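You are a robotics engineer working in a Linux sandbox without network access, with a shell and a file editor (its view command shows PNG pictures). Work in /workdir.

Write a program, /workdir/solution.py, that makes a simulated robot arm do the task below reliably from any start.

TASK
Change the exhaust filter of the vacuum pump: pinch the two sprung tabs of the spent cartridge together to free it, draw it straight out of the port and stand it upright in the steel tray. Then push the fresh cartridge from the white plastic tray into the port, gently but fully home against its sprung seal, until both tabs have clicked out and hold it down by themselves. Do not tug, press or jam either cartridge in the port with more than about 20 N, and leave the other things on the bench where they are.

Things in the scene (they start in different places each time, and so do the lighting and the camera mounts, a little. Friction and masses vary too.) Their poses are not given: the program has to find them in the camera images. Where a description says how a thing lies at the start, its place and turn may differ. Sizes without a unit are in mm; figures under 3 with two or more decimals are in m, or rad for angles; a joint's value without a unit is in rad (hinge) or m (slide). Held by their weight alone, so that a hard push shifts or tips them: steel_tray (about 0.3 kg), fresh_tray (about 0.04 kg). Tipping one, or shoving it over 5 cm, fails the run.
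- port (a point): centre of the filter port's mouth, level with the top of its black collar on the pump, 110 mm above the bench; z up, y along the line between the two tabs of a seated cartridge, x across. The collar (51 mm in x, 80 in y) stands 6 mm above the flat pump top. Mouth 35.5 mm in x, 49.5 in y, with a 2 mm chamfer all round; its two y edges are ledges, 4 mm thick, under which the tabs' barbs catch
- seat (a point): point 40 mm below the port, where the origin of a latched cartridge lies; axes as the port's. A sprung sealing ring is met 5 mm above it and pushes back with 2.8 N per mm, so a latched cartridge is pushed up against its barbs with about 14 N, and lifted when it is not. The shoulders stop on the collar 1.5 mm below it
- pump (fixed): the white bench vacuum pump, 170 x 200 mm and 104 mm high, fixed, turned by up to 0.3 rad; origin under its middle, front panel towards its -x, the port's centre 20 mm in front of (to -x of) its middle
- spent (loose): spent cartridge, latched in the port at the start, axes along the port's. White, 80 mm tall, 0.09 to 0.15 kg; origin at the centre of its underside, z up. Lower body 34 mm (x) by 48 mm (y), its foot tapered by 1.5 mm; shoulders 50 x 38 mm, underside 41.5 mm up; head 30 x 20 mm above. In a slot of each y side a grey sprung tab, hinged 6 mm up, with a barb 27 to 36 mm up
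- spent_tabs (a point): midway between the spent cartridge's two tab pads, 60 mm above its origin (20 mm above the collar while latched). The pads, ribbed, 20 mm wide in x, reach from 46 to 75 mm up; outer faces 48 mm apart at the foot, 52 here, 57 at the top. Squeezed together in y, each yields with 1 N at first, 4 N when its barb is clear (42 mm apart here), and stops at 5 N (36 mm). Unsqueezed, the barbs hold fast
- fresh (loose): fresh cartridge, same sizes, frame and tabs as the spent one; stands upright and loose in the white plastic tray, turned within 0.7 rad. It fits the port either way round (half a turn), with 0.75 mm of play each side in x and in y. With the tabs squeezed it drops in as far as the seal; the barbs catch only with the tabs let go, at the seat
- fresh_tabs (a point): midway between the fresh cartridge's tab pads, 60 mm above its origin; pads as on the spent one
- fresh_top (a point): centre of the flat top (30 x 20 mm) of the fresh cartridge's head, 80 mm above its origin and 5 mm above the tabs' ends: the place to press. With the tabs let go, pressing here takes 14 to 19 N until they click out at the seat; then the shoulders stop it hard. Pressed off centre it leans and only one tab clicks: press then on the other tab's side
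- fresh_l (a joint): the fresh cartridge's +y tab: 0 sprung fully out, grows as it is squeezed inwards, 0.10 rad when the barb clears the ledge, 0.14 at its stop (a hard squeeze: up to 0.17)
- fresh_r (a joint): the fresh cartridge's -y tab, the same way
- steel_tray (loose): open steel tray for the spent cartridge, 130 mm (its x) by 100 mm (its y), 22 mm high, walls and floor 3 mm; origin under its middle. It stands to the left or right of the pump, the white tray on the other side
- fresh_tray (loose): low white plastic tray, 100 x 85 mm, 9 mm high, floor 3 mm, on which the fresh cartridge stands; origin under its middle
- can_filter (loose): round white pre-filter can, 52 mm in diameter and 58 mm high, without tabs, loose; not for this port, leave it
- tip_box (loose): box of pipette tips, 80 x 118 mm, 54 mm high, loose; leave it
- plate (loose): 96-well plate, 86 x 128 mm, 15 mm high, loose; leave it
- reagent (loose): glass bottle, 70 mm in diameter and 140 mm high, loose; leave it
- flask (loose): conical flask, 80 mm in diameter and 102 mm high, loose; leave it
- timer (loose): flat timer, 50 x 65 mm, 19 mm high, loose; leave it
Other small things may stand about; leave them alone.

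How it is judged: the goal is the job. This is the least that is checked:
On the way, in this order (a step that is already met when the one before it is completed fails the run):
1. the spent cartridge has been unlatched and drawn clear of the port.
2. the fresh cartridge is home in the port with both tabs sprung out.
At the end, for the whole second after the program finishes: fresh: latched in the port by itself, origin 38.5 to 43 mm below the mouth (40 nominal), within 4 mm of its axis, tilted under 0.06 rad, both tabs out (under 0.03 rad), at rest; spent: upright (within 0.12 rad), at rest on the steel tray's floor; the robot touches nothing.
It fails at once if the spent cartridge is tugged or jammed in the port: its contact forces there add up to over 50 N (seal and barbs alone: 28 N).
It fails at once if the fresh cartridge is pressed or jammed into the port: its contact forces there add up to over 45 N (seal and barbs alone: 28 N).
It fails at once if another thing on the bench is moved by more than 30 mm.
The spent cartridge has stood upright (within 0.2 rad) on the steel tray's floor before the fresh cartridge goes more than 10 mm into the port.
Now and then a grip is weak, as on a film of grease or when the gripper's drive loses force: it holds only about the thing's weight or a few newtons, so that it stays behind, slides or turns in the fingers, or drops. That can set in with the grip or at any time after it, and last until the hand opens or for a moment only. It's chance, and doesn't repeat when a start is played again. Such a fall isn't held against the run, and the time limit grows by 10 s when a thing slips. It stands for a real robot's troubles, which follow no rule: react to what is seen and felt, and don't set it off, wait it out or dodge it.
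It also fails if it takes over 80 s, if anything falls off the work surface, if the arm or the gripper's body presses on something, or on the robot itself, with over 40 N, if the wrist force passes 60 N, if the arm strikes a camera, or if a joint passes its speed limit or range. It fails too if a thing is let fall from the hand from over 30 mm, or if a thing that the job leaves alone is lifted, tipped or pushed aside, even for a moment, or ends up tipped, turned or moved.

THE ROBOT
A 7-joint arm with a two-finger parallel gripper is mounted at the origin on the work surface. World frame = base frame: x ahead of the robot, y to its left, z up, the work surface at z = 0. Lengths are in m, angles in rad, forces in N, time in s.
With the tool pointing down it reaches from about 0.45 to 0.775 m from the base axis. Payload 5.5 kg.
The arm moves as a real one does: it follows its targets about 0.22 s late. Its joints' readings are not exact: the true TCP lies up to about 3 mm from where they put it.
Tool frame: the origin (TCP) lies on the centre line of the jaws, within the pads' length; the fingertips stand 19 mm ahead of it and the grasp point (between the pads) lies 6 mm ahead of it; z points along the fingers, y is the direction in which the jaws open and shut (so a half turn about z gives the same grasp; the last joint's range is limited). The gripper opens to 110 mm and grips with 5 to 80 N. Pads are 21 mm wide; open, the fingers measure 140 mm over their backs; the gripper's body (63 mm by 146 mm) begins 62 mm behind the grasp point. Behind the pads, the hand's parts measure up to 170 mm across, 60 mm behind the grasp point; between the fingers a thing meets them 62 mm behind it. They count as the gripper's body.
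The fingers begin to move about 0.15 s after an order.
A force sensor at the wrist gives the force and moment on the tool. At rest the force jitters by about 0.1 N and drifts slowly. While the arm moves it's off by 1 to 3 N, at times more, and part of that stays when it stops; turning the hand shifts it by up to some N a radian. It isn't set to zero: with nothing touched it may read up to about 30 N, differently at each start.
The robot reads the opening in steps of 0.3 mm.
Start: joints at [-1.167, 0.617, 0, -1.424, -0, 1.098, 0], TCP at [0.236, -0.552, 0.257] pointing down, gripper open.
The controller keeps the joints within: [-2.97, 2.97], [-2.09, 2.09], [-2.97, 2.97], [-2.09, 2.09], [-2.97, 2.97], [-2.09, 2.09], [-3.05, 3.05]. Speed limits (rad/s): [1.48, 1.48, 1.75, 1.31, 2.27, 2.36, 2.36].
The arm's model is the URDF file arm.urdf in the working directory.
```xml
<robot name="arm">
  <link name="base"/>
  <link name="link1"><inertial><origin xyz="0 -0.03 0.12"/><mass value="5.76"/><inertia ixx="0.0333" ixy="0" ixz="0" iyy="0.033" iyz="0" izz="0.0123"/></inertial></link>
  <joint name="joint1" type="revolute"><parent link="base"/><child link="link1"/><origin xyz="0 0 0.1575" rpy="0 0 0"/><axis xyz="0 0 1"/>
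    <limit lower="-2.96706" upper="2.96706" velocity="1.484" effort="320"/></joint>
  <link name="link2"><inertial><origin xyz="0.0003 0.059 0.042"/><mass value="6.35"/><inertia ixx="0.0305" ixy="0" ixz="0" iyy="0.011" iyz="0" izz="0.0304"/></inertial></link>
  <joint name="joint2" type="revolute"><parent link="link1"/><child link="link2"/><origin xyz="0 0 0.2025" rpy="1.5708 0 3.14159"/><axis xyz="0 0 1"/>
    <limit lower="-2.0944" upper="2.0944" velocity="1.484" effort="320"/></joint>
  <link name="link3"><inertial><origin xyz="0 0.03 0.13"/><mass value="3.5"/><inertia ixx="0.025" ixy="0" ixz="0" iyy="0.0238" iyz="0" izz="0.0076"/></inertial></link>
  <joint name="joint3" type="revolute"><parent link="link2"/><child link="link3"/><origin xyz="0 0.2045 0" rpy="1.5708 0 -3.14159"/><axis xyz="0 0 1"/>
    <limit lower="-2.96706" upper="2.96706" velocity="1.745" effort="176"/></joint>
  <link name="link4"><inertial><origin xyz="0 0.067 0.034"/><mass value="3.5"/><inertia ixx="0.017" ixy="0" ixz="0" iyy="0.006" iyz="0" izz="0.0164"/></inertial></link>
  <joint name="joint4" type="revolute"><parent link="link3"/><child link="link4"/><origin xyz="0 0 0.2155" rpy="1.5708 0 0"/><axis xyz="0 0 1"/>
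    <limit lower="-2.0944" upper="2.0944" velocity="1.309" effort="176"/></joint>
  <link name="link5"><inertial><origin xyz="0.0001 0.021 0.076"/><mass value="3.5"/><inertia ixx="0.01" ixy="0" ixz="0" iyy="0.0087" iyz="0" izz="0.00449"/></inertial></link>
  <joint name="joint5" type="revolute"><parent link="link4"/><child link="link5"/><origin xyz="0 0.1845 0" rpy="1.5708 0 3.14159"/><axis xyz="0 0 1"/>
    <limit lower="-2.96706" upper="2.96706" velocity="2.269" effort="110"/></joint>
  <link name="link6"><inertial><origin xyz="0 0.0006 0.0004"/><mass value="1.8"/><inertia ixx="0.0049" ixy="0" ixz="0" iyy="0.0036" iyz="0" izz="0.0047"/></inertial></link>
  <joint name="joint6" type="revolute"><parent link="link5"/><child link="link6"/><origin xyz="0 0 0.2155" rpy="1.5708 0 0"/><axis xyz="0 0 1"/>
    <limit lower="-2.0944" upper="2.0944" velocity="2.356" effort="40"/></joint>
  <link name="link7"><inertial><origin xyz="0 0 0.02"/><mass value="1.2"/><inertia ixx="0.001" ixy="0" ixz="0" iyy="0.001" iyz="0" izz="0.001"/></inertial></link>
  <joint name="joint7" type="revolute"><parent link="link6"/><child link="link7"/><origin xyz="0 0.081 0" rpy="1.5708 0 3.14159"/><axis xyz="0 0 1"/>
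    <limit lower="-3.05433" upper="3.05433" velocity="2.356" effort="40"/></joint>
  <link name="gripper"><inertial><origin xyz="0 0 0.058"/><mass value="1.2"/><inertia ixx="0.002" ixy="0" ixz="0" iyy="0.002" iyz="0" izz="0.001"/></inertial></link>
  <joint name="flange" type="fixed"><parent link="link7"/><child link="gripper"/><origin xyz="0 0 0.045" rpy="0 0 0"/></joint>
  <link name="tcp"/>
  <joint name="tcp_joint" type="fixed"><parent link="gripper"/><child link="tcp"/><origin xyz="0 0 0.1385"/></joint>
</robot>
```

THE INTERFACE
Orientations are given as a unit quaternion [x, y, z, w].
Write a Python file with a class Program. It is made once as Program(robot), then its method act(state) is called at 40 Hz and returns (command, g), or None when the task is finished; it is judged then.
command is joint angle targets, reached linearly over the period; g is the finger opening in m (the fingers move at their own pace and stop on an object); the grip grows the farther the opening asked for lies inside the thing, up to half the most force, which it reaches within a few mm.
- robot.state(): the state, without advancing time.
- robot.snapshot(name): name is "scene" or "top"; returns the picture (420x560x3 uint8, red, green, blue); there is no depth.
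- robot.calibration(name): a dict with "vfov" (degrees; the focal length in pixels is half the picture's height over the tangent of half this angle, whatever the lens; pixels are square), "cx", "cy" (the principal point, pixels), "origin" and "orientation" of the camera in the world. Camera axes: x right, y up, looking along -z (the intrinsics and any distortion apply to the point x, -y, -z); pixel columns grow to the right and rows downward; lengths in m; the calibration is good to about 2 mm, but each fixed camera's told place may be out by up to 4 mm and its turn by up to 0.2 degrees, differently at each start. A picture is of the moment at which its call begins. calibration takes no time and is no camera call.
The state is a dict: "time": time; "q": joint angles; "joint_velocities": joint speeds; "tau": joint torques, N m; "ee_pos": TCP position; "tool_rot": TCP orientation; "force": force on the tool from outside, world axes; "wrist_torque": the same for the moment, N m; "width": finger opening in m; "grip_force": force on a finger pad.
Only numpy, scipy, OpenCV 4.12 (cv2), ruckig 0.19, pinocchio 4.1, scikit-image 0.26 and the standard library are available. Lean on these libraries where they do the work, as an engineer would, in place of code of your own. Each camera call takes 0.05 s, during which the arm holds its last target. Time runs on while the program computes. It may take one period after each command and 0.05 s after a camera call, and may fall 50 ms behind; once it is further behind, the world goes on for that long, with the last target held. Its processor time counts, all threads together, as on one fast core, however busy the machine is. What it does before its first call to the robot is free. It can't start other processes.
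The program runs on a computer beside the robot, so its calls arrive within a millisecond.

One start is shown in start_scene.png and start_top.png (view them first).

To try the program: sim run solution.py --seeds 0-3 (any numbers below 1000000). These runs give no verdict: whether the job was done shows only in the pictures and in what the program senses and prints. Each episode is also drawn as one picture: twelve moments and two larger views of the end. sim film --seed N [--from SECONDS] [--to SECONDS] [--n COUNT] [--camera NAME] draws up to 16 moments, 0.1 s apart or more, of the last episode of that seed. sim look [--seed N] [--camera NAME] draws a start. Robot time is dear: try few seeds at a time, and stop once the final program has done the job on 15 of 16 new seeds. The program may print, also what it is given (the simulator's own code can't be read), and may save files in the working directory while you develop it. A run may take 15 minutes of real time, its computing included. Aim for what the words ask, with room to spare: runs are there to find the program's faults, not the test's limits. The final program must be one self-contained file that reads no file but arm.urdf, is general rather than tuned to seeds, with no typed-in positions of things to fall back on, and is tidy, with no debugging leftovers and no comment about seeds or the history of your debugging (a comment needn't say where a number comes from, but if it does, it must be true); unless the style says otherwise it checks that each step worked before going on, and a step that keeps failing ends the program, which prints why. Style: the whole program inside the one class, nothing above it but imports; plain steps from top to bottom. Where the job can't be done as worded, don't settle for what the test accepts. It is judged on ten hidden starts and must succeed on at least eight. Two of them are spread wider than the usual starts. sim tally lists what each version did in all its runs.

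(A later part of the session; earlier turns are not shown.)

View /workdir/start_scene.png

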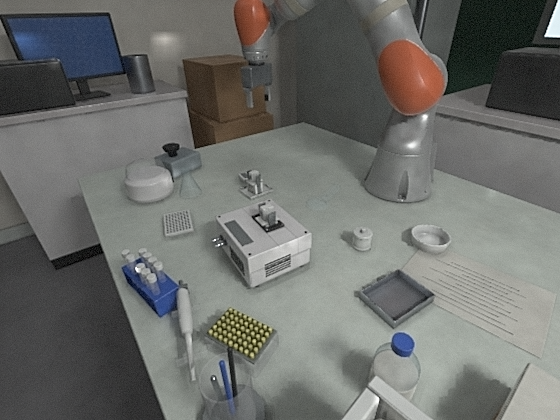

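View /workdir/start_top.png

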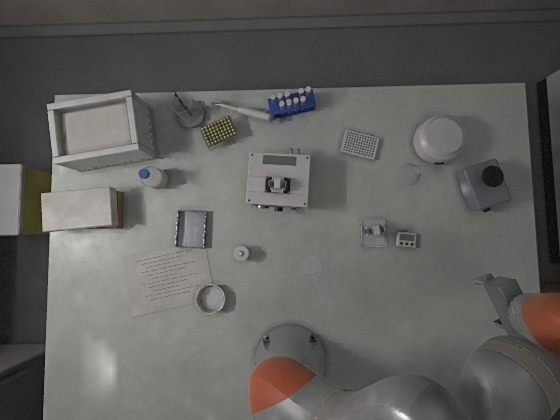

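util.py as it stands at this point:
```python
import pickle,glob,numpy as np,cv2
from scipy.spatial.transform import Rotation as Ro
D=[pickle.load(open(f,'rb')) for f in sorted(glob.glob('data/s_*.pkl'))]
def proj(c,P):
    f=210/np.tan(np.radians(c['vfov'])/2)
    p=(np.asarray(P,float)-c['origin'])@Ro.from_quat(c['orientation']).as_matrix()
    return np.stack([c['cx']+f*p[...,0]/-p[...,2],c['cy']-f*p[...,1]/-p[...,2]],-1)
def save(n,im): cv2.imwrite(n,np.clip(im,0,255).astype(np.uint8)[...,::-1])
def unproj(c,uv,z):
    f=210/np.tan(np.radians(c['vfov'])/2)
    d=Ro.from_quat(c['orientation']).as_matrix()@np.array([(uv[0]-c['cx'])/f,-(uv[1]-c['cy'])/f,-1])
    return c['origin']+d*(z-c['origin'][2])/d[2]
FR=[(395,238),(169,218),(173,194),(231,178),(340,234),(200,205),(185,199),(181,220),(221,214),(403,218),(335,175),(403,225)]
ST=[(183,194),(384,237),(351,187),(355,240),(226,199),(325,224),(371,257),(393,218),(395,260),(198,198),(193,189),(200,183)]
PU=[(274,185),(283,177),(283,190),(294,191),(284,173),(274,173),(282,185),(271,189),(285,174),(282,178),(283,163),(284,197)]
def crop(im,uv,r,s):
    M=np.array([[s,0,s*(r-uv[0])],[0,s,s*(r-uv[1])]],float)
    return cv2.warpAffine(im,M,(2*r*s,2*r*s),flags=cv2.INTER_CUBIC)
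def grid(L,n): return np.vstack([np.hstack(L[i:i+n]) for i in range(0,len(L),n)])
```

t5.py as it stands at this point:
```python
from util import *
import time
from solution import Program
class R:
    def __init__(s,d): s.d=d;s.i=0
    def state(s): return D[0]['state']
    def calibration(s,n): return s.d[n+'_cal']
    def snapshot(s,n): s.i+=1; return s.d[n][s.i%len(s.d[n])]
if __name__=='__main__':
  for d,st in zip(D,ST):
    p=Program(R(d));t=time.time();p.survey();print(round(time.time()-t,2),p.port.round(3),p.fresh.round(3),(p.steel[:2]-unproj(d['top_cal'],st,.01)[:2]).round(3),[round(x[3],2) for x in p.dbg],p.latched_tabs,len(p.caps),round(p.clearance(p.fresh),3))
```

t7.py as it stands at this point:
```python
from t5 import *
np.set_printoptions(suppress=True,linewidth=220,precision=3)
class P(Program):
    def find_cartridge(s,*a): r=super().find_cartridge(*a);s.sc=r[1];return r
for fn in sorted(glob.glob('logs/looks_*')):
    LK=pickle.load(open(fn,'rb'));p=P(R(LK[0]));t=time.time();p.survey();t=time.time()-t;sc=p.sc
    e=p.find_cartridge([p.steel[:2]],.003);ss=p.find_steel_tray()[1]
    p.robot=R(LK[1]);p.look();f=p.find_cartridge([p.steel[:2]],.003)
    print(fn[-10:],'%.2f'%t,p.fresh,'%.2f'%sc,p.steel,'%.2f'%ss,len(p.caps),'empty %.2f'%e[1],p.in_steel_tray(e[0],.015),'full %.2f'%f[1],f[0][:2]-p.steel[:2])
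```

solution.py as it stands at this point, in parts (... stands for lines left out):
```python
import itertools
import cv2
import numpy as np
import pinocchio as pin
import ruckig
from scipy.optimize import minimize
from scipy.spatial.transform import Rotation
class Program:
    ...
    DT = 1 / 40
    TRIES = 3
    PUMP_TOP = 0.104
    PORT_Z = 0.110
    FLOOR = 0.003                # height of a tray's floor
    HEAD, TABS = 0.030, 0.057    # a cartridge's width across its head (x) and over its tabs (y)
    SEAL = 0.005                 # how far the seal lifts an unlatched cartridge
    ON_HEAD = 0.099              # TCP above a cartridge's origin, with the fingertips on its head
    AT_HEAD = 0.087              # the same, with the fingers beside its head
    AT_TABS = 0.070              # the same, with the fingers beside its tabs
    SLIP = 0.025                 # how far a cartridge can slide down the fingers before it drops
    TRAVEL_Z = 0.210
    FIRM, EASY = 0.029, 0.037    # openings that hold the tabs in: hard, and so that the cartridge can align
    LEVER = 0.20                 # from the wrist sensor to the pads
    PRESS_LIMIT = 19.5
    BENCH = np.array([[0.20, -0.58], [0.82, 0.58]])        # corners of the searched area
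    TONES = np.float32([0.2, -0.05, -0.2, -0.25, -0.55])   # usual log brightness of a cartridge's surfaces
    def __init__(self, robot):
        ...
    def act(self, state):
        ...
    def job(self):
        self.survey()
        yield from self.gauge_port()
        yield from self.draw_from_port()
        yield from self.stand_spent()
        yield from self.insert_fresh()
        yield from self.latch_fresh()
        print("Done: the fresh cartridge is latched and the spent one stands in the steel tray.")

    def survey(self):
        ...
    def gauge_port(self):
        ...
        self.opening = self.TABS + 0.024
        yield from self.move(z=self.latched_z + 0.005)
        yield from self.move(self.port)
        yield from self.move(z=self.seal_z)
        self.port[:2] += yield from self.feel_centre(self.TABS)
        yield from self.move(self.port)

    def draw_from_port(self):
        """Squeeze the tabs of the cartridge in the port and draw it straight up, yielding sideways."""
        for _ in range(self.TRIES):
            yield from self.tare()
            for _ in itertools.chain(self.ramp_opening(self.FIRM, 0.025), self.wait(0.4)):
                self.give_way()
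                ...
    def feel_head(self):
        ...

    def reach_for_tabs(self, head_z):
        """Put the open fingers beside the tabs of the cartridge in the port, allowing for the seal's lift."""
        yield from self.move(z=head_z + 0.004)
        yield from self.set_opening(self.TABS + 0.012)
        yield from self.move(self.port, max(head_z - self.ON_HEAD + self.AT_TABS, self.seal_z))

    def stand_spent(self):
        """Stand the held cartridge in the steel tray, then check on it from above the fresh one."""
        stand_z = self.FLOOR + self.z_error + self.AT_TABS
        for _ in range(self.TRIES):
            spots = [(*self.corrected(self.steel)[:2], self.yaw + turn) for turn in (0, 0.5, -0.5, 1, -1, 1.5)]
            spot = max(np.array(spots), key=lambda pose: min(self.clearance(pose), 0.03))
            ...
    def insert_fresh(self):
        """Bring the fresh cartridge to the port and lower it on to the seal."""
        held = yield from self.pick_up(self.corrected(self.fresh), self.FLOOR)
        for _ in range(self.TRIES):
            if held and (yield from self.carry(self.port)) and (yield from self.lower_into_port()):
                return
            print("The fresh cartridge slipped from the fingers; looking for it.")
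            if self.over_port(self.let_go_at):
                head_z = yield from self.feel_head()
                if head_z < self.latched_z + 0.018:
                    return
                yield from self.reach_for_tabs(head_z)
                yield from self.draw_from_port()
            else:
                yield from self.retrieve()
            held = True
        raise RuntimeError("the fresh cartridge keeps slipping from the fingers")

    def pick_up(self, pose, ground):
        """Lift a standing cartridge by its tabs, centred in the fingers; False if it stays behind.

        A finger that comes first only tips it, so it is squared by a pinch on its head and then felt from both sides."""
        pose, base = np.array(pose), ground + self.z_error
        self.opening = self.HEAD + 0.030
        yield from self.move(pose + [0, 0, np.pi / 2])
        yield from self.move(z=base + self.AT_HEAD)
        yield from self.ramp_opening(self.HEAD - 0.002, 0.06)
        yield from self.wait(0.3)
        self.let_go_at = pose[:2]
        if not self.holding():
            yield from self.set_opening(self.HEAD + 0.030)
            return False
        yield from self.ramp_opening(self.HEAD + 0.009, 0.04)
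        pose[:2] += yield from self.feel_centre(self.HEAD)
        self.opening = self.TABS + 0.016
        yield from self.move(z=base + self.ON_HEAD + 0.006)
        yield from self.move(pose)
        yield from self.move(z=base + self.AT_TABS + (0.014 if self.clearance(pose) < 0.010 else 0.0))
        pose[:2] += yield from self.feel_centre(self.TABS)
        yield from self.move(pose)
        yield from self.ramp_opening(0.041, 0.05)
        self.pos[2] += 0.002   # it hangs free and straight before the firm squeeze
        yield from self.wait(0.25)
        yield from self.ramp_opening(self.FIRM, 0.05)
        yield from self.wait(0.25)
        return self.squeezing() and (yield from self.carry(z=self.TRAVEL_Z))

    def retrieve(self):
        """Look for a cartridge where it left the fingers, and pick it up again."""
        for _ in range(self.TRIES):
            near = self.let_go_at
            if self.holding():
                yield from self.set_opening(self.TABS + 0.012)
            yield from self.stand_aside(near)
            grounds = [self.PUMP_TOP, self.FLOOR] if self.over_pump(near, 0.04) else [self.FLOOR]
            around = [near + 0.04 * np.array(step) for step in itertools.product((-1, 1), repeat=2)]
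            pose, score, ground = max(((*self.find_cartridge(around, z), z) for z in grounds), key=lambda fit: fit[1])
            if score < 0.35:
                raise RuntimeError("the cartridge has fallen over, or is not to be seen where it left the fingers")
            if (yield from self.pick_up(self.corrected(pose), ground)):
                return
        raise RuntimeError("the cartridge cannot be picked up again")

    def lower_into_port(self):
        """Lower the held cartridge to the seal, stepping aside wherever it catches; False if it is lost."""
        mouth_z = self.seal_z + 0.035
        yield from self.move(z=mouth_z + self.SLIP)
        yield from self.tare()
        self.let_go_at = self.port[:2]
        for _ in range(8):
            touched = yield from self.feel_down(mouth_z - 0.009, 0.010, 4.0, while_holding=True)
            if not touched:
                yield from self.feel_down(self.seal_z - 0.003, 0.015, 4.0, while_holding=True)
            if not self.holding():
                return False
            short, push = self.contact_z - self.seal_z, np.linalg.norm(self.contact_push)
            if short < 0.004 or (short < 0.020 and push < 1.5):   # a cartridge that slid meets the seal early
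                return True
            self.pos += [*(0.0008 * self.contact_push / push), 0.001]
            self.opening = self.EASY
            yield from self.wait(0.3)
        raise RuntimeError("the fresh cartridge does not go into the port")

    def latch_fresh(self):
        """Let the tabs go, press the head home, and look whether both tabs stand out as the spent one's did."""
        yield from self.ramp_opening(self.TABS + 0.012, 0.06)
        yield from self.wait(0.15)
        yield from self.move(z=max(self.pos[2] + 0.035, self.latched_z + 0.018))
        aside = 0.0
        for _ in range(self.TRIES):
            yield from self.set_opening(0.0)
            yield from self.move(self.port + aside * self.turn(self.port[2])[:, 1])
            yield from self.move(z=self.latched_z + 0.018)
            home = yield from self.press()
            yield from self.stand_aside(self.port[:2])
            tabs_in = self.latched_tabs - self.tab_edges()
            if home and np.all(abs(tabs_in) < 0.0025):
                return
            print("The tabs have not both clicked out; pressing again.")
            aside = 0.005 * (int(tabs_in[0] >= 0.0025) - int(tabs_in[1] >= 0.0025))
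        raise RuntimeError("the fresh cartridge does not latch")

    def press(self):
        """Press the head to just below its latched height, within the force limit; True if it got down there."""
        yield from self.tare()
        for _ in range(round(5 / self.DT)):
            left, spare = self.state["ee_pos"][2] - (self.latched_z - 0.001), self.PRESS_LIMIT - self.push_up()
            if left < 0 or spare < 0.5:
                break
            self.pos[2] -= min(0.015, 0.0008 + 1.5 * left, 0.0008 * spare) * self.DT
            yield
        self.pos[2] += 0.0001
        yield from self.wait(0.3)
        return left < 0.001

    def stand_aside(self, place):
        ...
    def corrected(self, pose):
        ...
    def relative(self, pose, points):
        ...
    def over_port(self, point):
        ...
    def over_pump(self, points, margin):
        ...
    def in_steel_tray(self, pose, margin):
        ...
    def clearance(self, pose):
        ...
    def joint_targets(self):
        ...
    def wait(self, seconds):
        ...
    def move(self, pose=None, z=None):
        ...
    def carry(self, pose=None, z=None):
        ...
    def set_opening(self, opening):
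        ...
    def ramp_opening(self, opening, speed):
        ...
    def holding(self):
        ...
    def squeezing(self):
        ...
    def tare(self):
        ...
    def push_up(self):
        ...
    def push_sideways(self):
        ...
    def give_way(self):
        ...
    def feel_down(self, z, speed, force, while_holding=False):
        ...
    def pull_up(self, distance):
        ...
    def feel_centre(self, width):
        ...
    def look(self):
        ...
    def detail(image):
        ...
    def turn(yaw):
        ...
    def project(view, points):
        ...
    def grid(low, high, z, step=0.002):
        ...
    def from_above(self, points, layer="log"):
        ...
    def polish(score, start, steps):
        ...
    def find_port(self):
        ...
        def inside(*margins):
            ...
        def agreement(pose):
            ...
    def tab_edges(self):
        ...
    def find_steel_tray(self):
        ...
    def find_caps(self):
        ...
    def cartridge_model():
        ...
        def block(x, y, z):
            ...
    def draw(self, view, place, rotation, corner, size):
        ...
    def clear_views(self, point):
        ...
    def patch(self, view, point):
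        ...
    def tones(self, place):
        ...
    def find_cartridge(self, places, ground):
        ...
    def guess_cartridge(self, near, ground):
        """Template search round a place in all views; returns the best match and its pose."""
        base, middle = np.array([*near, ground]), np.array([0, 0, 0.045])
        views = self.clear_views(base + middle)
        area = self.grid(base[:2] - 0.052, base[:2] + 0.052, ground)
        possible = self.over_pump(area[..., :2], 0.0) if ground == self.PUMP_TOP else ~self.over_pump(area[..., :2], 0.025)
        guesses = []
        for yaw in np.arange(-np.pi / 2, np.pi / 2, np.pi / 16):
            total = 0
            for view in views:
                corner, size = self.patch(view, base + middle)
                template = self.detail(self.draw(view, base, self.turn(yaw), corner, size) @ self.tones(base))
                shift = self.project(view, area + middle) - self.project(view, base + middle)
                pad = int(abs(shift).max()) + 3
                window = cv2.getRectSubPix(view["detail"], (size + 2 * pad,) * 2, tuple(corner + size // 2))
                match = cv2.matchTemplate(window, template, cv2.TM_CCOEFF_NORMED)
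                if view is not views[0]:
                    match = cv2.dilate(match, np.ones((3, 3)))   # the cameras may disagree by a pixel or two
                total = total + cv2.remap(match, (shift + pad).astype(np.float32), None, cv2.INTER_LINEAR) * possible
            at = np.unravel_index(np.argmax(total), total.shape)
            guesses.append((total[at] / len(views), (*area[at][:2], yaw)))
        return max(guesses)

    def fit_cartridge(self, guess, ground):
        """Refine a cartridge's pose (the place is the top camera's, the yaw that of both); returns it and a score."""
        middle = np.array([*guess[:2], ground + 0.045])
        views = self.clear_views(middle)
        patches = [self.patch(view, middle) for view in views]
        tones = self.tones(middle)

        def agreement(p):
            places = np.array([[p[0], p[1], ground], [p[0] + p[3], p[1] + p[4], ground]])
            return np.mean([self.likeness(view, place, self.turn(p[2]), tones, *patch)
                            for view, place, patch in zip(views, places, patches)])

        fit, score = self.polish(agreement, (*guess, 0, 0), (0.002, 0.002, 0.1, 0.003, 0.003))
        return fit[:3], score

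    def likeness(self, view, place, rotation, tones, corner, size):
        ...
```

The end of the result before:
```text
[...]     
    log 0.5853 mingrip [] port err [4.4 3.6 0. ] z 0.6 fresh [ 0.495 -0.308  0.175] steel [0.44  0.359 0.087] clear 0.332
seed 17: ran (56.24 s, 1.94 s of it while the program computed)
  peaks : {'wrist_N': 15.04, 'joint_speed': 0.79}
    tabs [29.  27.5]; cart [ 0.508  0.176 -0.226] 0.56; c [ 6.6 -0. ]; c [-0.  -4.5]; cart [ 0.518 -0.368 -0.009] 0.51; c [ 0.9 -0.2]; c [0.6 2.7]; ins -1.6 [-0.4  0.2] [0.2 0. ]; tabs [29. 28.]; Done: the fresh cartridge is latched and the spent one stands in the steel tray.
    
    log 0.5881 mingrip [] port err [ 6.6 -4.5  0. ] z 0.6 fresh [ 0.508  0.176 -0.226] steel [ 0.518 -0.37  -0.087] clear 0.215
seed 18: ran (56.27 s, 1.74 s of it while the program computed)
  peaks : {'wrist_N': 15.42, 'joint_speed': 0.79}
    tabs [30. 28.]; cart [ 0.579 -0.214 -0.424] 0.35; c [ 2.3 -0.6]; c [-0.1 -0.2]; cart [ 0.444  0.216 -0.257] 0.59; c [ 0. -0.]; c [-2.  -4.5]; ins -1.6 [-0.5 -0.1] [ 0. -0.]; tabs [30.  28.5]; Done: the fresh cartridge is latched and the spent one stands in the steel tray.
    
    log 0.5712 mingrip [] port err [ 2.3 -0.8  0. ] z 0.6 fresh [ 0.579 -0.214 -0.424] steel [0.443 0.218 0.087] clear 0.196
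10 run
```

```bash
cd /workdir; python -c "
from util import *
L=pickle.load(open('logs/looks_0.5712.pkl','rb'))[0]
save('a.png',np.hstack([crop(L[n][0]*1.2,proj(L[n+'_cal'],[.579,-.214,.045]),35,8) for n in('top','scene')]))"
sed -i 's/self.opening = self.TABS + 0.016/self.opening = self.TABS + 0.022/' solution.py
cat > inj_tail.py <<'E'

_Dev = Program
class Program(_Dev):
    def act(self,state):
        r=super().act(state)
        if r is None: return r
        if not hasattr(self,'mode'): self.mode=MODES['%.2f'%self.port_seen[0]]; self.until=-1; self.fired=False; print('MODE',self.mode)
        g=self.steps; names=[]
        while g is not None and hasattr(g,'gi_code'): names.append(g.gi_code.co_name); g=g.gi_yieldfrom
        z=state['ee_pos'][2]; hold=state['grip_force']>20
        trig={'stay_port':'pull_up' in names and z>self.seal_z+.008 if hasattr(self,'seal_z') else False,
              'stay_tray':'pick_up' in names and 'carry' in names and z>.082,
              'over_port':'lower_into_port' in names and z<.19,
              'steel_low':'stand_spent' in names and 'carry' in names and z<.112,
              'port_high':'draw_from_port' in names and 'carry' in names and z>.19}.get(self.mode,False)
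        if trig and hold and not self.fired: self.fired=True; self.until=state['time']+.8
        return (r[0],.066) if state['time']<self.until else r
    def press(self):
        if self.mode=='nopress' and not self.fired:
            self.fired=True; return True
        return (yield from super().press())
MODES={'0.58':'stay_port','0.56':'stay_tray','0.54':'over_port','0.62':'steel_low','0.61':'nopress','0.60':'port_high'}
E
cat solution.py dev_tail.py inj_tail.py > inj.py; sim run inj.py --seeds 0-5 | grep -v -e printed | sed 's/(forces.*limit)//'
```

View /workdir/a.png

```text
seed 0: stopped at 24.34 s: the force at the wrist passed 60 N (24.34 s, 1.77 s of it while the program computed)
  peaks : {'wrist_N': 61.29, 'joint_speed': 0.79}
    tabs [30.  28.5]; cart [ 0.479  0.376 -0.112] 0.51; MODE port_high
    c [-1.2  0.4]; c [-0.4 -1.4]; The cartridge stayed in the port; gripping it again.
seed 1: ran (66.17 s, 1.72 s of it while the program computed)
  peaks : {'wrist_N': 15.53, 'joint_speed': 0.8}
    tabs [28.5 29. ]; cart [ 0.405 -0.377  0.018] 0.71; MODE stay_port
    c [3.5 1. ]; c [ 2.1 -7.6]; The cartridge stayed in the port; gripping it again.
    cart [0.565 0.341 0.282] 0.61; c [-1.7 -0. ]; c [ 0.1 -3.6]; ins -1.2 [-0.4  0.1] [0.4 0. ]; tabs [28.5 29. ]; Done: the fresh cartridge is latched and the spent one stands in the steel tray.
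    
    log 0.5792 mingrip [] port err [ 5.5 -6.6  0. ] z 0.6 fresh [ 0.405 -0.377  0.018] steel [ 0.566  0.344 -0.   ] clear 0.44
seed 2: ran (73.77 s, 2.57 s of it while the program computed)
  peaks : {'wrist_N': 15.43, 'joint_speed': 0.8}
    tabs [30. 28.]; cart [ 0.562  0.369 -0.129] 0.53; MODE stay_tray
    c [-2.8  0.7]; c [-0.3 -1. ]; cart [ 0.59  -0.237 -0.281] 0.42; c [-0.  0.]; c [0.1 0.6]; The fresh cartridge slipped from the fingers; looking for it.
    cart [ 0.562  0.365 -0.134] 0.39; c [-0.  0.]; c [0.1 1.1]; ins -1.6 [-0.4  0.7] [0.  0.2]; tabs [30.  28.5]; Done: the fresh cartridge is latched and the spent one stands in the steel tray.
    
    log 0.5628 mingrip [40.3, 40.3, 40.3] port err [-3.1 -0.3  0. ] z 0.5 fresh [ 0.562  0.369 -0.129] steel [ 0.59  -0.241 -0.175] clear 0.043
seed 3: ran (59.51 s, 1.86 s of it while the program computed)
  peaks : {'wrist_N': 15.35, 'joint_speed': 0.8}
    tabs [31. 29.]; cart [ 0.595  0.203 -0.243] 0.56; MODE over_port
    c [1.6 0.1]; c [-0.1  2.6]; cart [ 0.388 -0.227  0.031] 0.6; c [-0.  0.]; c [0.5 1.9]; ins 41.6 [-0.  0.] [-0. -0.]; The fresh cartridge slipped from the fingers; looking for it.
    tabs [31. 29.]; Done: the fresh cartridge is latched and the spent one stands in the steel tray.
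    
    log 0.5402 mingrip [] port err [1.4 2.7 0. ] z 0.5 fresh [ 0.595  0.203 -0.243] steel [ 0.389 -0.229 -0.   ] clear 0.181
seed 4: ran (53.28 s, 1.57 s of it while the program computed)
  peaks : {'wrist_N': 15.35, 'joint_speed': 0.79}
    tabs [30. 28.]; cart [ 0.429 -0.187 -1.565] 0.71; MODE steel_low
    c [ 4.8 -1.2]; c [0.7 2.7]; cart [ 0.545  0.201 -0.282] 0.61; c [ 0.  -2.4]; c [0.2 0. ]; ins -1.5 [-0.7  0.1] [ 0. -0.]; tabs [30. 28.]; Done: the fresh cartridge is latched and the spent one stands in the steel tray.
    
    log 0.6223 mingrip [] port err [5.5 1.4 0. ] z 0.6 fresh [ 0.429 -0.187 -1.565] steel [ 0.545  0.203 -0.   ] clear 0.319
seed 5: ran (54.04 s, 1.87 s of it while the program computed)
  peaks : {'wrist_N': 9.74, 'joint_speed': 0.79}
    tabs [30.  28.5]; cart [ 0.515  0.287 -1.191] 0.68; MODE nopress
    c [ 3.4 -0.4]; c [0.  0.2]; cart [ 0.437 -0.141 -0.138] 0.61; c [-0.4  1. ]; c [0.5 0.2]; ins -1.6 [-0.7  0.6] [-0.   0.3]; tabs [28.5 26.5]; Done: the fresh cartridge is latched and the spent one stands in the steel tray.
    
    log 0.6100 mingrip [] port err [ 3.4 -0.2  0. ] z 0.6 fresh [ 0.515  0.287 -1.191] steel [ 0.437 -0.145 -0.087] clear 0.078
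seed 0 drawn, picture: /workdir/pics/film_42_0.png
seed 1 drawn, picture: /workdir/pics/film_42_1.png
seed 2 drawn, picture: /workdir/pics/film_42_2.png
seed 3 drawn, picture: /workdir/pics/film_42_3.png
seed 4 drawn, picture: /workdir/pics/film_42_4.png
seed 5 drawn, picture: /workdir/pics/film_42_5.png
6 run
```

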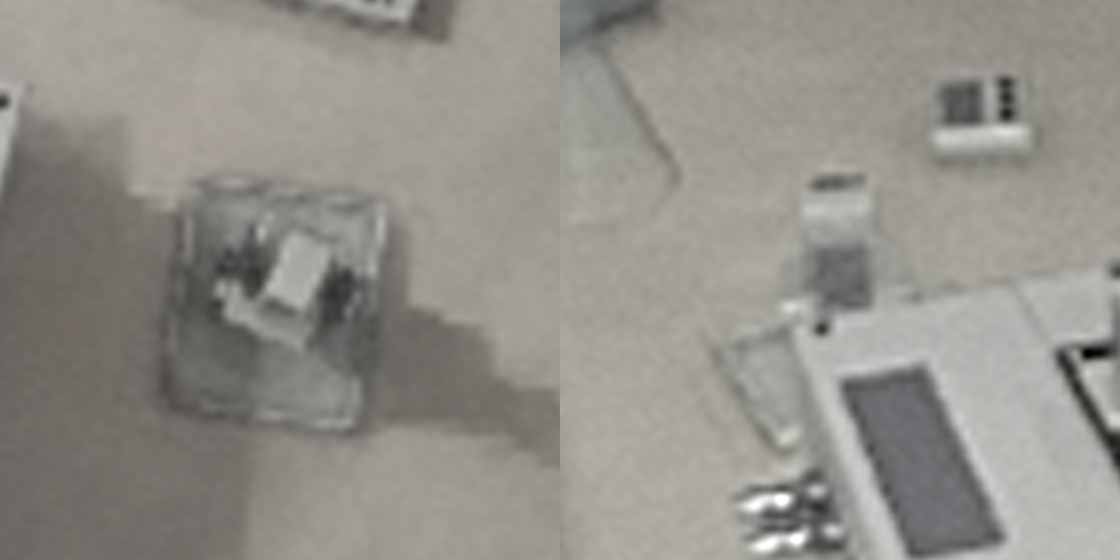

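```bash
cd /workdir; sim film --seed 0 --from 18 --to 24.3 --n 12 --camera scene; python -c "
from t5 import *
L=pickle.load(open('logs/looks_0.6100.pkl','rb'));o=[]
for n in('top','scene'):
  for l in (L[0],L[-1]): o.append(crop(l[n][0]*1.3,proj(l[n+'_cal'],[.61,.021,.13]),22,10))
save('a.png',np.hstack(o))
p=Program(R(L[0]));p.survey();np.set_printoptions(precision=2,linewidth=200,suppress=True)
for l in (L[0],L[-1]):
  p.robot=R(l);p.look()
  for s in(1,-1): print(p.from_above((p.grid((-.007,.01),(.007,.036),.145,.001)*[1,s,1])@p.turn(p.port[2]).T+[*p.port[:2],0]).mean(0))
"; ls -t pics | head -2
```

View /workdir/a.png

View /workdir/pics/film_42_0.png

```text
picture: /workdir/pics/part_0_0.png
[4.94 4.77 4.57 4.4  4.27 4.22 4.22 4.23 4.25 4.29 4.32 4.31 4.28 4.27 4.28 4.34 4.41 4.44 4.39 4.25 4.05 3.86 3.73 3.7  3.73 3.83 4.  ]
[4.55 4.43 4.34 4.3  4.27 4.21 4.15 4.11 4.12 4.16 4.24 4.33 4.41 4.49 4.56 4.6  4.55 4.41 4.22 4.02 3.85 3.76 3.72 3.67 3.62 3.61 3.67]
[5.03 4.81 4.5  4.21 4.01 3.95 4.01 4.08 4.15 4.22 4.28 4.29 4.27 4.28 4.36 4.48 4.55 4.47 4.24 3.97 3.76 3.69 3.7  3.74 3.78 3.86 4.02]
[4.56 4.43 4.33 4.29 4.25 4.21 4.17 4.11 4.05 4.01 4.05 4.2  4.4  4.56 4.6  4.52 4.36 4.18 4.01 3.86 3.74 3.68 3.67 3.64 3.59 3.56 3.62]
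part_0_0.png
film_42_5.png
```

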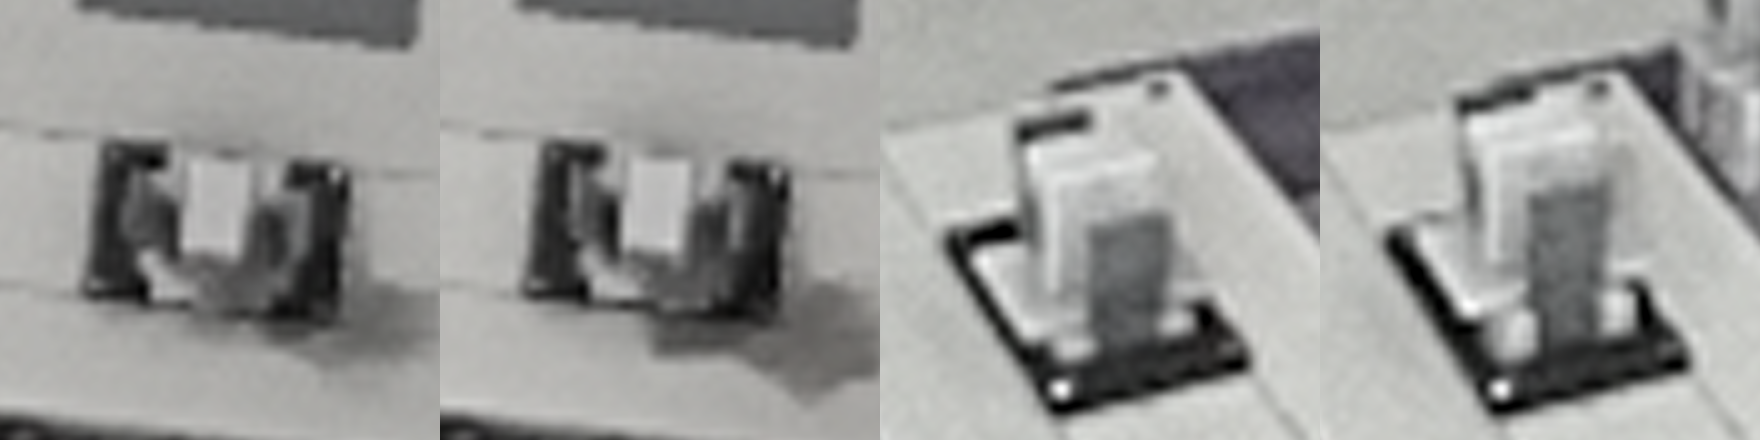

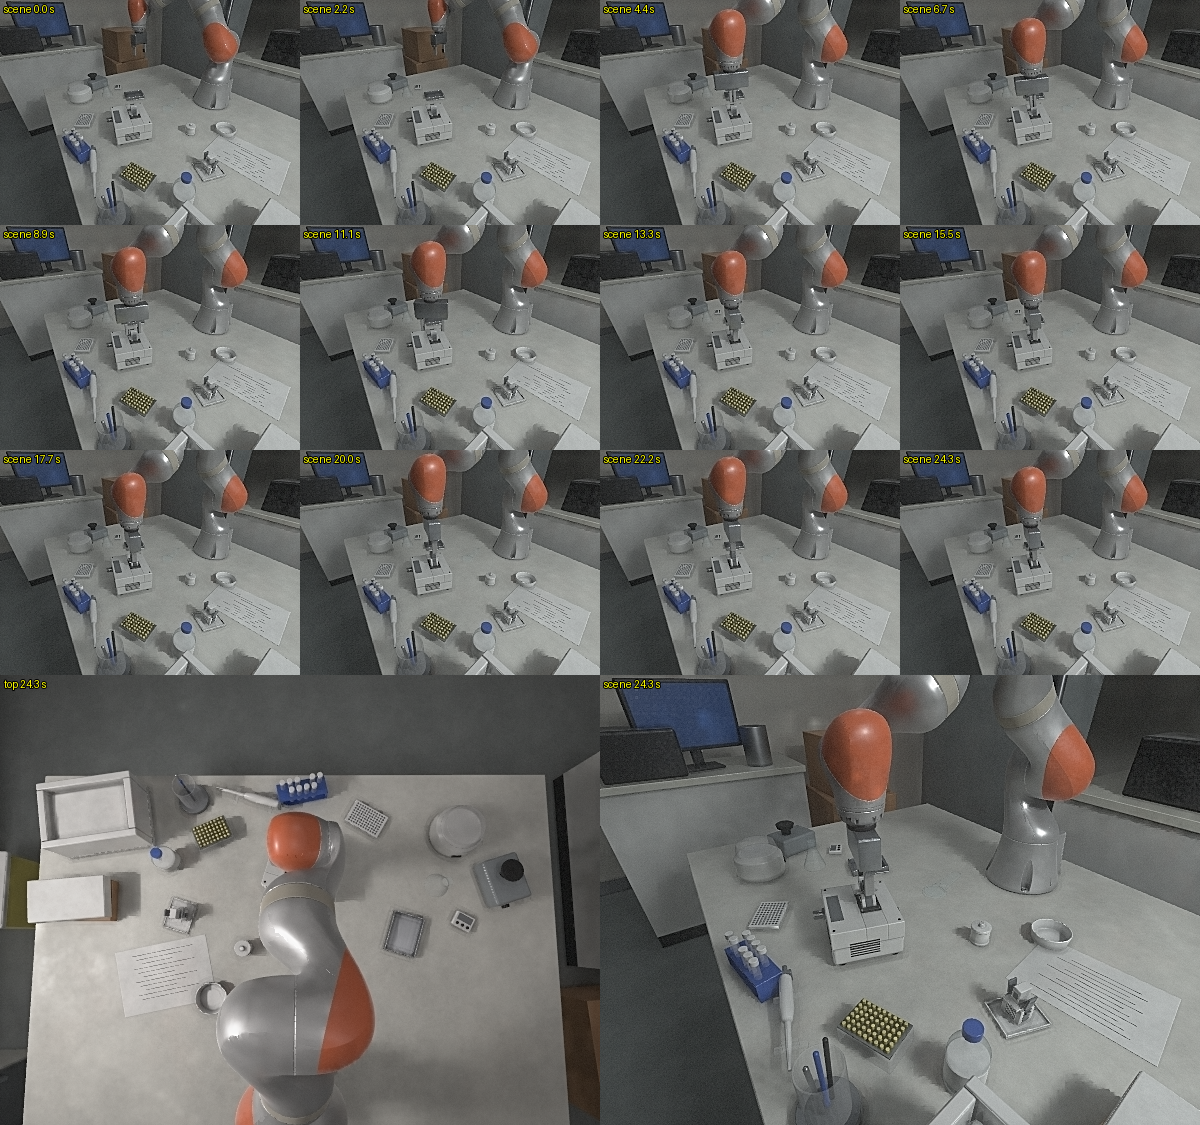

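```bash
cd /workdir; python -c "
import cv2
i=cv2.imread('pics/part_0_0.png');print(i.shape);h,w=i.shape[0]//3,i.shape[1]//4
import numpy as np
cv2.imwrite('a.png',np.vstack([np.hstack([cv2.resize(i[r*h+int(h*.3):r*h+int(h*.6),c*w+int(w*.34):c*w+int(w*.56)],(400,400),interpolation=cv2.INTER_CUBIC) for c in range(4)]) for r in range(3)]))"
```

View /workdir/a.png

```text
(675, 1200, 3)
```

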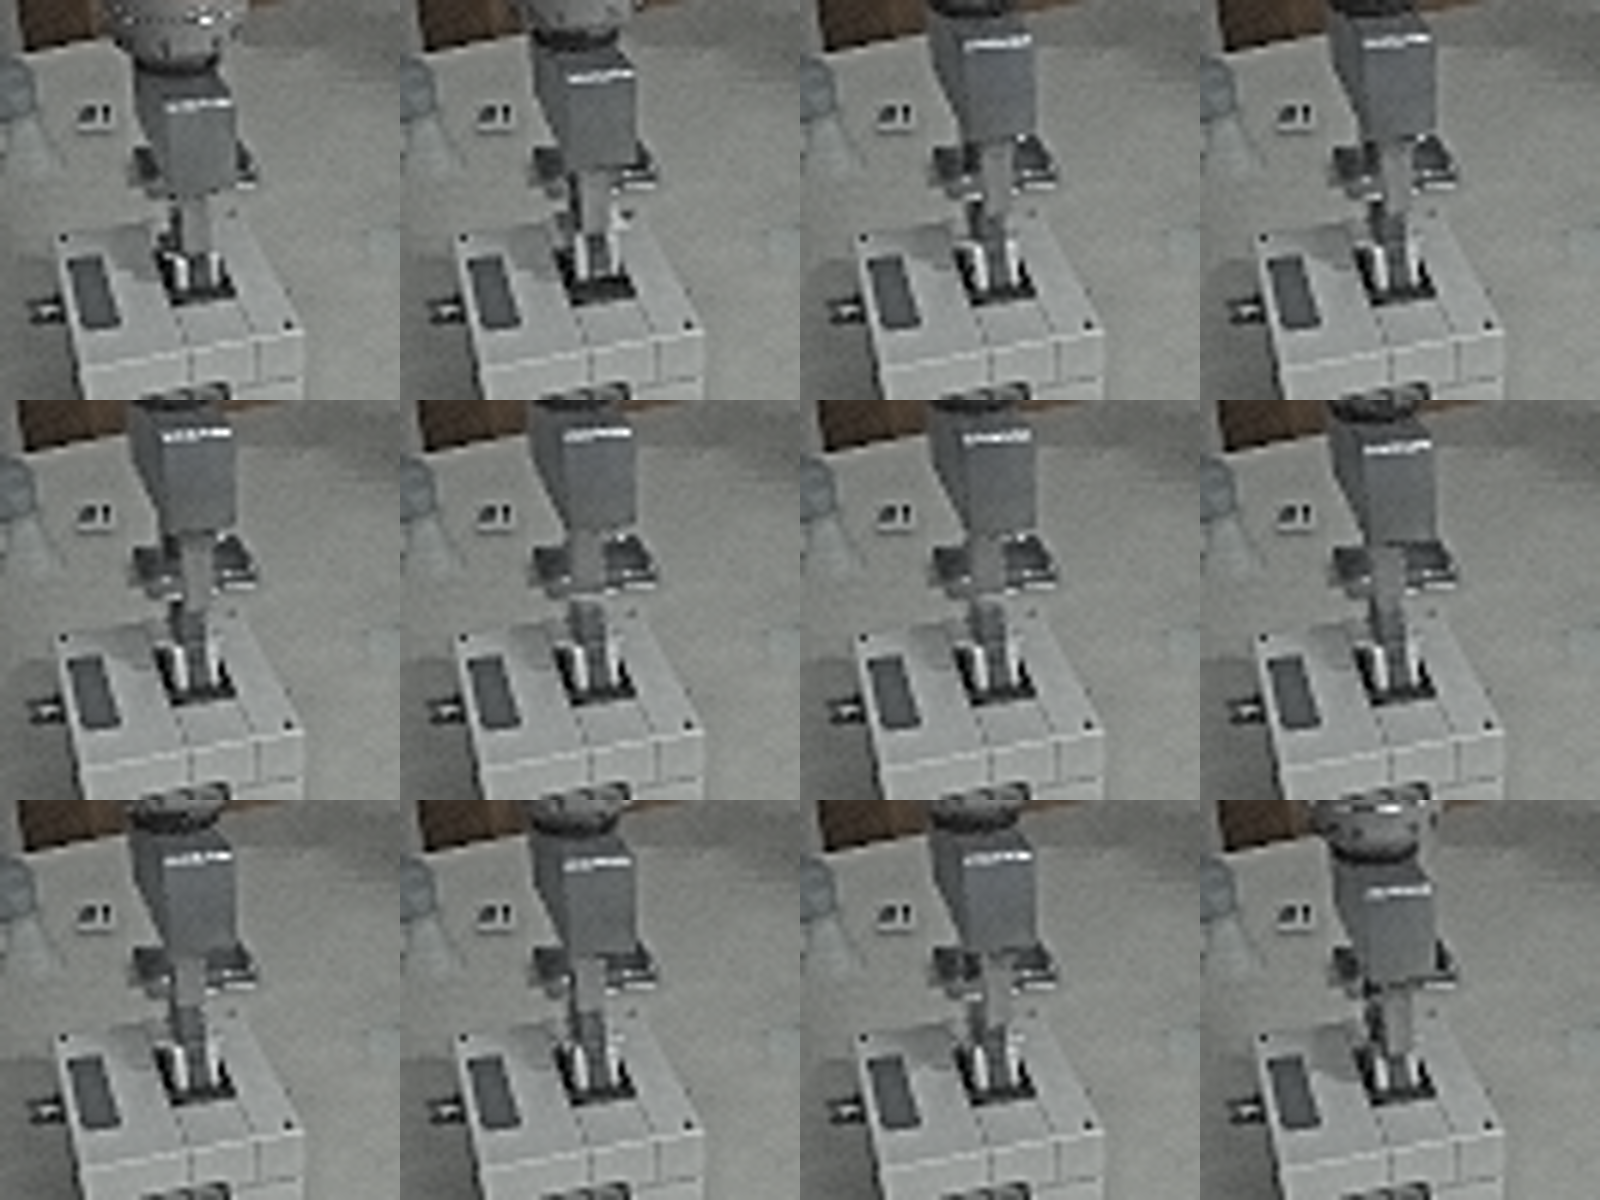

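```bash
cd /workdir; python - <<'E'
s=open('solution.py').read()
def rep(a,b,n=1):
    global s
    assert s.count(a)==n,a
    s=s.replace(a,b)
rep('''        yield from self.set_opening(self.TABS + 0.012)
        yield from self.move(self.port, max(head_z - self.ON_HEAD + self.AT_TABS, self.seal_z))
''','''        yield from self.set_opening(self.TABS + 0.024)
        yield from self.tare()
        if (yield from self.feel_down(max(head_z - self.ON_HEAD + self.AT_TABS, self.seal_z) + 0.002, 0.012, 3.0)):
            yield from self.move(z=self.contact_z + 0.002)   # it stands askew: grip as low as there is room
''')
rep('''        """Press the head to just below its latched height, within the force limit; True if it got down there."""''',
'''        """Press the head to just below its latched height, within the force limit; True if it then stays down."""''')
rep('''        yield from self.wait(0.3)
        return left < 0.001
''','''        yield from self.wait(0.3)
        while self.pos[2] < self.latched_z + 0.0008:
            self.pos[2] += 0.005 * self.DT
            yield
        yield from self.wait(0.5)
        return self.push_up() < 3.0
''')
rep('home = yield from self.press()','stays_down = yield from self.press()')
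rep('if home and','if stays_down and')
rep('abs(tabs_in) < 0.0025','abs(tabs_in) < 0.002')
rep('>= 0.0025','>= 0.002',2)
rep('''        views = self.clear_views(base + middle)''','''        views = self.clear_views(base + [0, 0, 0.02])''')
rep('''        views = self.clear_views(middle)''','''        views = self.clear_views(middle - [0, 0, 0.025])''')
open('solution.py','w').write(s)
s=open('inj_tail.py').read()
s=s.replace('''            self.fired=True; return True
        return (yield from super().press())''','''            self.fired=True; self.latched_z+=.002; r=yield from super().press(); self.latched_z-=.002; print('short press stays',r); return r
        return (yield from super().press())''')
s=s.replace("'0.62':'steel_low'","'0.62':'fresh_high'").replace("'steel_low':","'fresh_high':'lower_into_port' in names and z<.204,'steel_low':")
open('inj_tail.py','w').write(s)
E
python t7.py; cat solution.py dev_tail.py inj_tail.py > inj.py; sim run inj.py --seeds 0,4,5 | grep -v -e printed | sed 's/(forces.*limit)//'
```

```text
0.5402.pkl 2.14 [ 0.595  0.203 -0.252] 0.56 [ 0.389 -0.229 -0.   ] 0.56 159 empty 0.26 True full 0.38 [-0.001  0.003]
0.5565.pkl 1.77 [ 0.558 -0.393  0.374] 0.73 [ 0.512  0.374 -0.   ] 0.58 195 empty 0.23 True full 0.68 [ 0.001 -0.001]
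0.5628.pkl 2.15 [ 0.562  0.369 -0.112] 0.53 [ 0.59  -0.241 -0.175] 0.44 139 empty 0.28 False full 0.67 [0.    0.004]
0.5645.pkl 2.10 [0.461 0.328 0.151] 0.41 [ 0.479 -0.391 -0.175] 0.55 156 empty 0.17 True full 0.52 [-0.001  0.   ]
0.5712.pkl 1.63 [ 0.579 -0.213 -0.381] 0.50 [0.443 0.218 0.087] 0.56 205 empty 0.32 False full 0.59 [ 0.001 -0.002]
0.5792.pkl 1.80 [ 0.405 -0.377  0.018] 0.71 [ 0.566  0.344 -0.   ] 0.66 244 empty 0.15 True full 0.60 [-0.    -0.003]
0.5835.pkl 2.19 [0.533 0.323 0.905] 0.50 [ 0.347 -0.313  0.175] 0.48 158 empty 0.13 False full 0.50 [-0.    -0.004]
0.5853.pkl 1.81 [ 0.495 -0.308  0.175] 0.70 [0.44  0.359 0.087] 0.55 215 empty 0.27 False full 0.63 [ 0.002 -0.003]
0.5881.pkl 2.24 [ 0.508  0.176 -0.226] 0.56 [ 0.518 -0.37  -0.087] 0.56 188 empty 0.21 False full 0.51 [-0.001  0.002]
0.5920.pkl 1.88 [ 0.484 -0.389 -0.4  ] 0.65 [ 0.533  0.305 -0.087] 0.54 221 empty 0.15 True full 0.52 [-0.    -0.001]
0.5991.pkl 2.14 [ 0.479  0.377 -0.11 ] 0.51 [ 0.41  -0.337 -0.349] 0.53 166 empty 0.28 True full 0.42 [0.003 0.003]
0.5998.pkl 1.90 [ 0.417 -0.273 -0.245] 0.74 [0.593 0.299 0.175] 0.63 168 empty 0.33 True full 0.67 [-0.001 -0.002]
0.6100.pkl 2.20 [ 0.515  0.287 -1.191] 0.68 [ 0.437 -0.145 -0.087] 0.43 202 empty 0.38 True full 0.61 [-0.     0.004]
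0.6120.pkl 1.80 [ 0.392 -0.324 -0.578] 0.61 [ 0.533  0.35  -0.262] 0.50 188 empty 0.17 True full 0.48 [-0.001 -0.002]
0.6200.pkl 1.81 [ 0.404 -0.332 -0.323] 0.65 [0.56  0.227 0.175] 0.48 108 empty 0.29 True full 0.69 [-0.002 -0.001]
0.6223.pkl 1.80 [ 0.429 -0.187 -1.565] 0.71 [ 0.545  0.203 -0.   ] 0.59 216 empty 0.18 True full 0.61 [-0.    -0.002]
0.6228.pkl 2.13 [ 0.501  0.22  -1.257] 0.64 [ 0.329 -0.379 -0.262] 0.53 127 empty 0.14 True full 0.57 [-0.001  0.005]
0.6269.pkl 1.56 [ 0.603 -0.192 -0.131] 0.64 [ 0.545  0.29  -0.087] 0.56 150 empty 0.18 True full 0.56 [ 0.001 -0.002]
seed 0: stopped at 80.00 s: out of time (80.0 s, 1.99 s of it while the program computed)
  peaks : {'wrist_N': 15.56, 'joint_speed': 0.8}
    tabs [30.  28.5]; cart [ 0.479  0.376 -0.112] 0.51; MODE port_high
    c [-1.2  0.4]; c [-0.4 -1.4]; The cartridge stayed in the port; gripping it again.
    The cartridge stayed in the port; gripping it again.
    cart [ 0.408 -0.336 -0.345] 0.45; c [-0.9  0.1]; c [0.2 1.9]; ins -1.6 [-1.1  0.3] [-0.  0.]; 
    log 0.5991 mingrip [] port err [-1.6 -1.   0. ] z 0.6 fresh [ 0.479  0.376 -0.112] steel [ 0.41  -0.337 -0.349] clear 0.126
seed 4: ran (58.52 s, 1.59 s of it while the program computed)
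  peaks : {'wrist_N': 15.66, 'joint_speed': 0.79}
    tabs [30. 28.]; cart [ 0.429 -0.187 -1.565] 0.71; MODE fresh_high
    c [ 4.8 -1.2]; c [0.7 2.7]; cart [ 0.546  0.201 -0.284] 0.61; c [ 0.  -2.4]; c [0.2 0. ]; ins 55.6 [ 0.  -0.1] [ 0. -0.]; The fresh cartridge slipped from the fingers; looking for it.
    tabs [30. 28.]; Done: the fresh cartridge is latched and the spent one stands in the steel tray.
    
    log 0.6223 mingrip [] port err [5.5 1.4 0. ] z 0.6 fresh [ 0.429 -0.187 -1.565] steel [ 0.545  0.203 -0.   ] clear 0.319
seed 5: ran (67.0 s, 1.93 s of it while the program computed)
  peaks : {'wrist_N': 15.26, 'joint_speed': 0.79}
    tabs [30.  28.5]; cart [ 0.515  0.287 -1.191] 0.68; MODE nopress
    c [ 3.4 -0.4]; c [0.  0.2]; cart [ 0.437 -0.14  -0.153] 0.62; c [-0.4  1. ]; c [0.5 0.2]; ins -1.6 [-0.8  0.6] [-0.   0.3]; short press stays True
    tabs [29.  26.5]; The tabs have not both clicked out; pressing again.
    tabs [30. 28.]; Done: the fresh cartridge is latched and the spent one stands in the steel tray.
    
    log 0.6100 mingrip [] port err [ 3.4 -0.2  0. ] z 0.6 fresh [ 0.515  0.287 -1.191] steel [ 0.437 -0.145 -0.087] clear 0.078
seed 0 drawn, picture: /workdir/pics/film_45_0.png
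seed 4 drawn, picture: /workdir/pics/film_45_4.png
seed 5 drawn, picture: /workdir/pics/film_45_5.png
3 run
```

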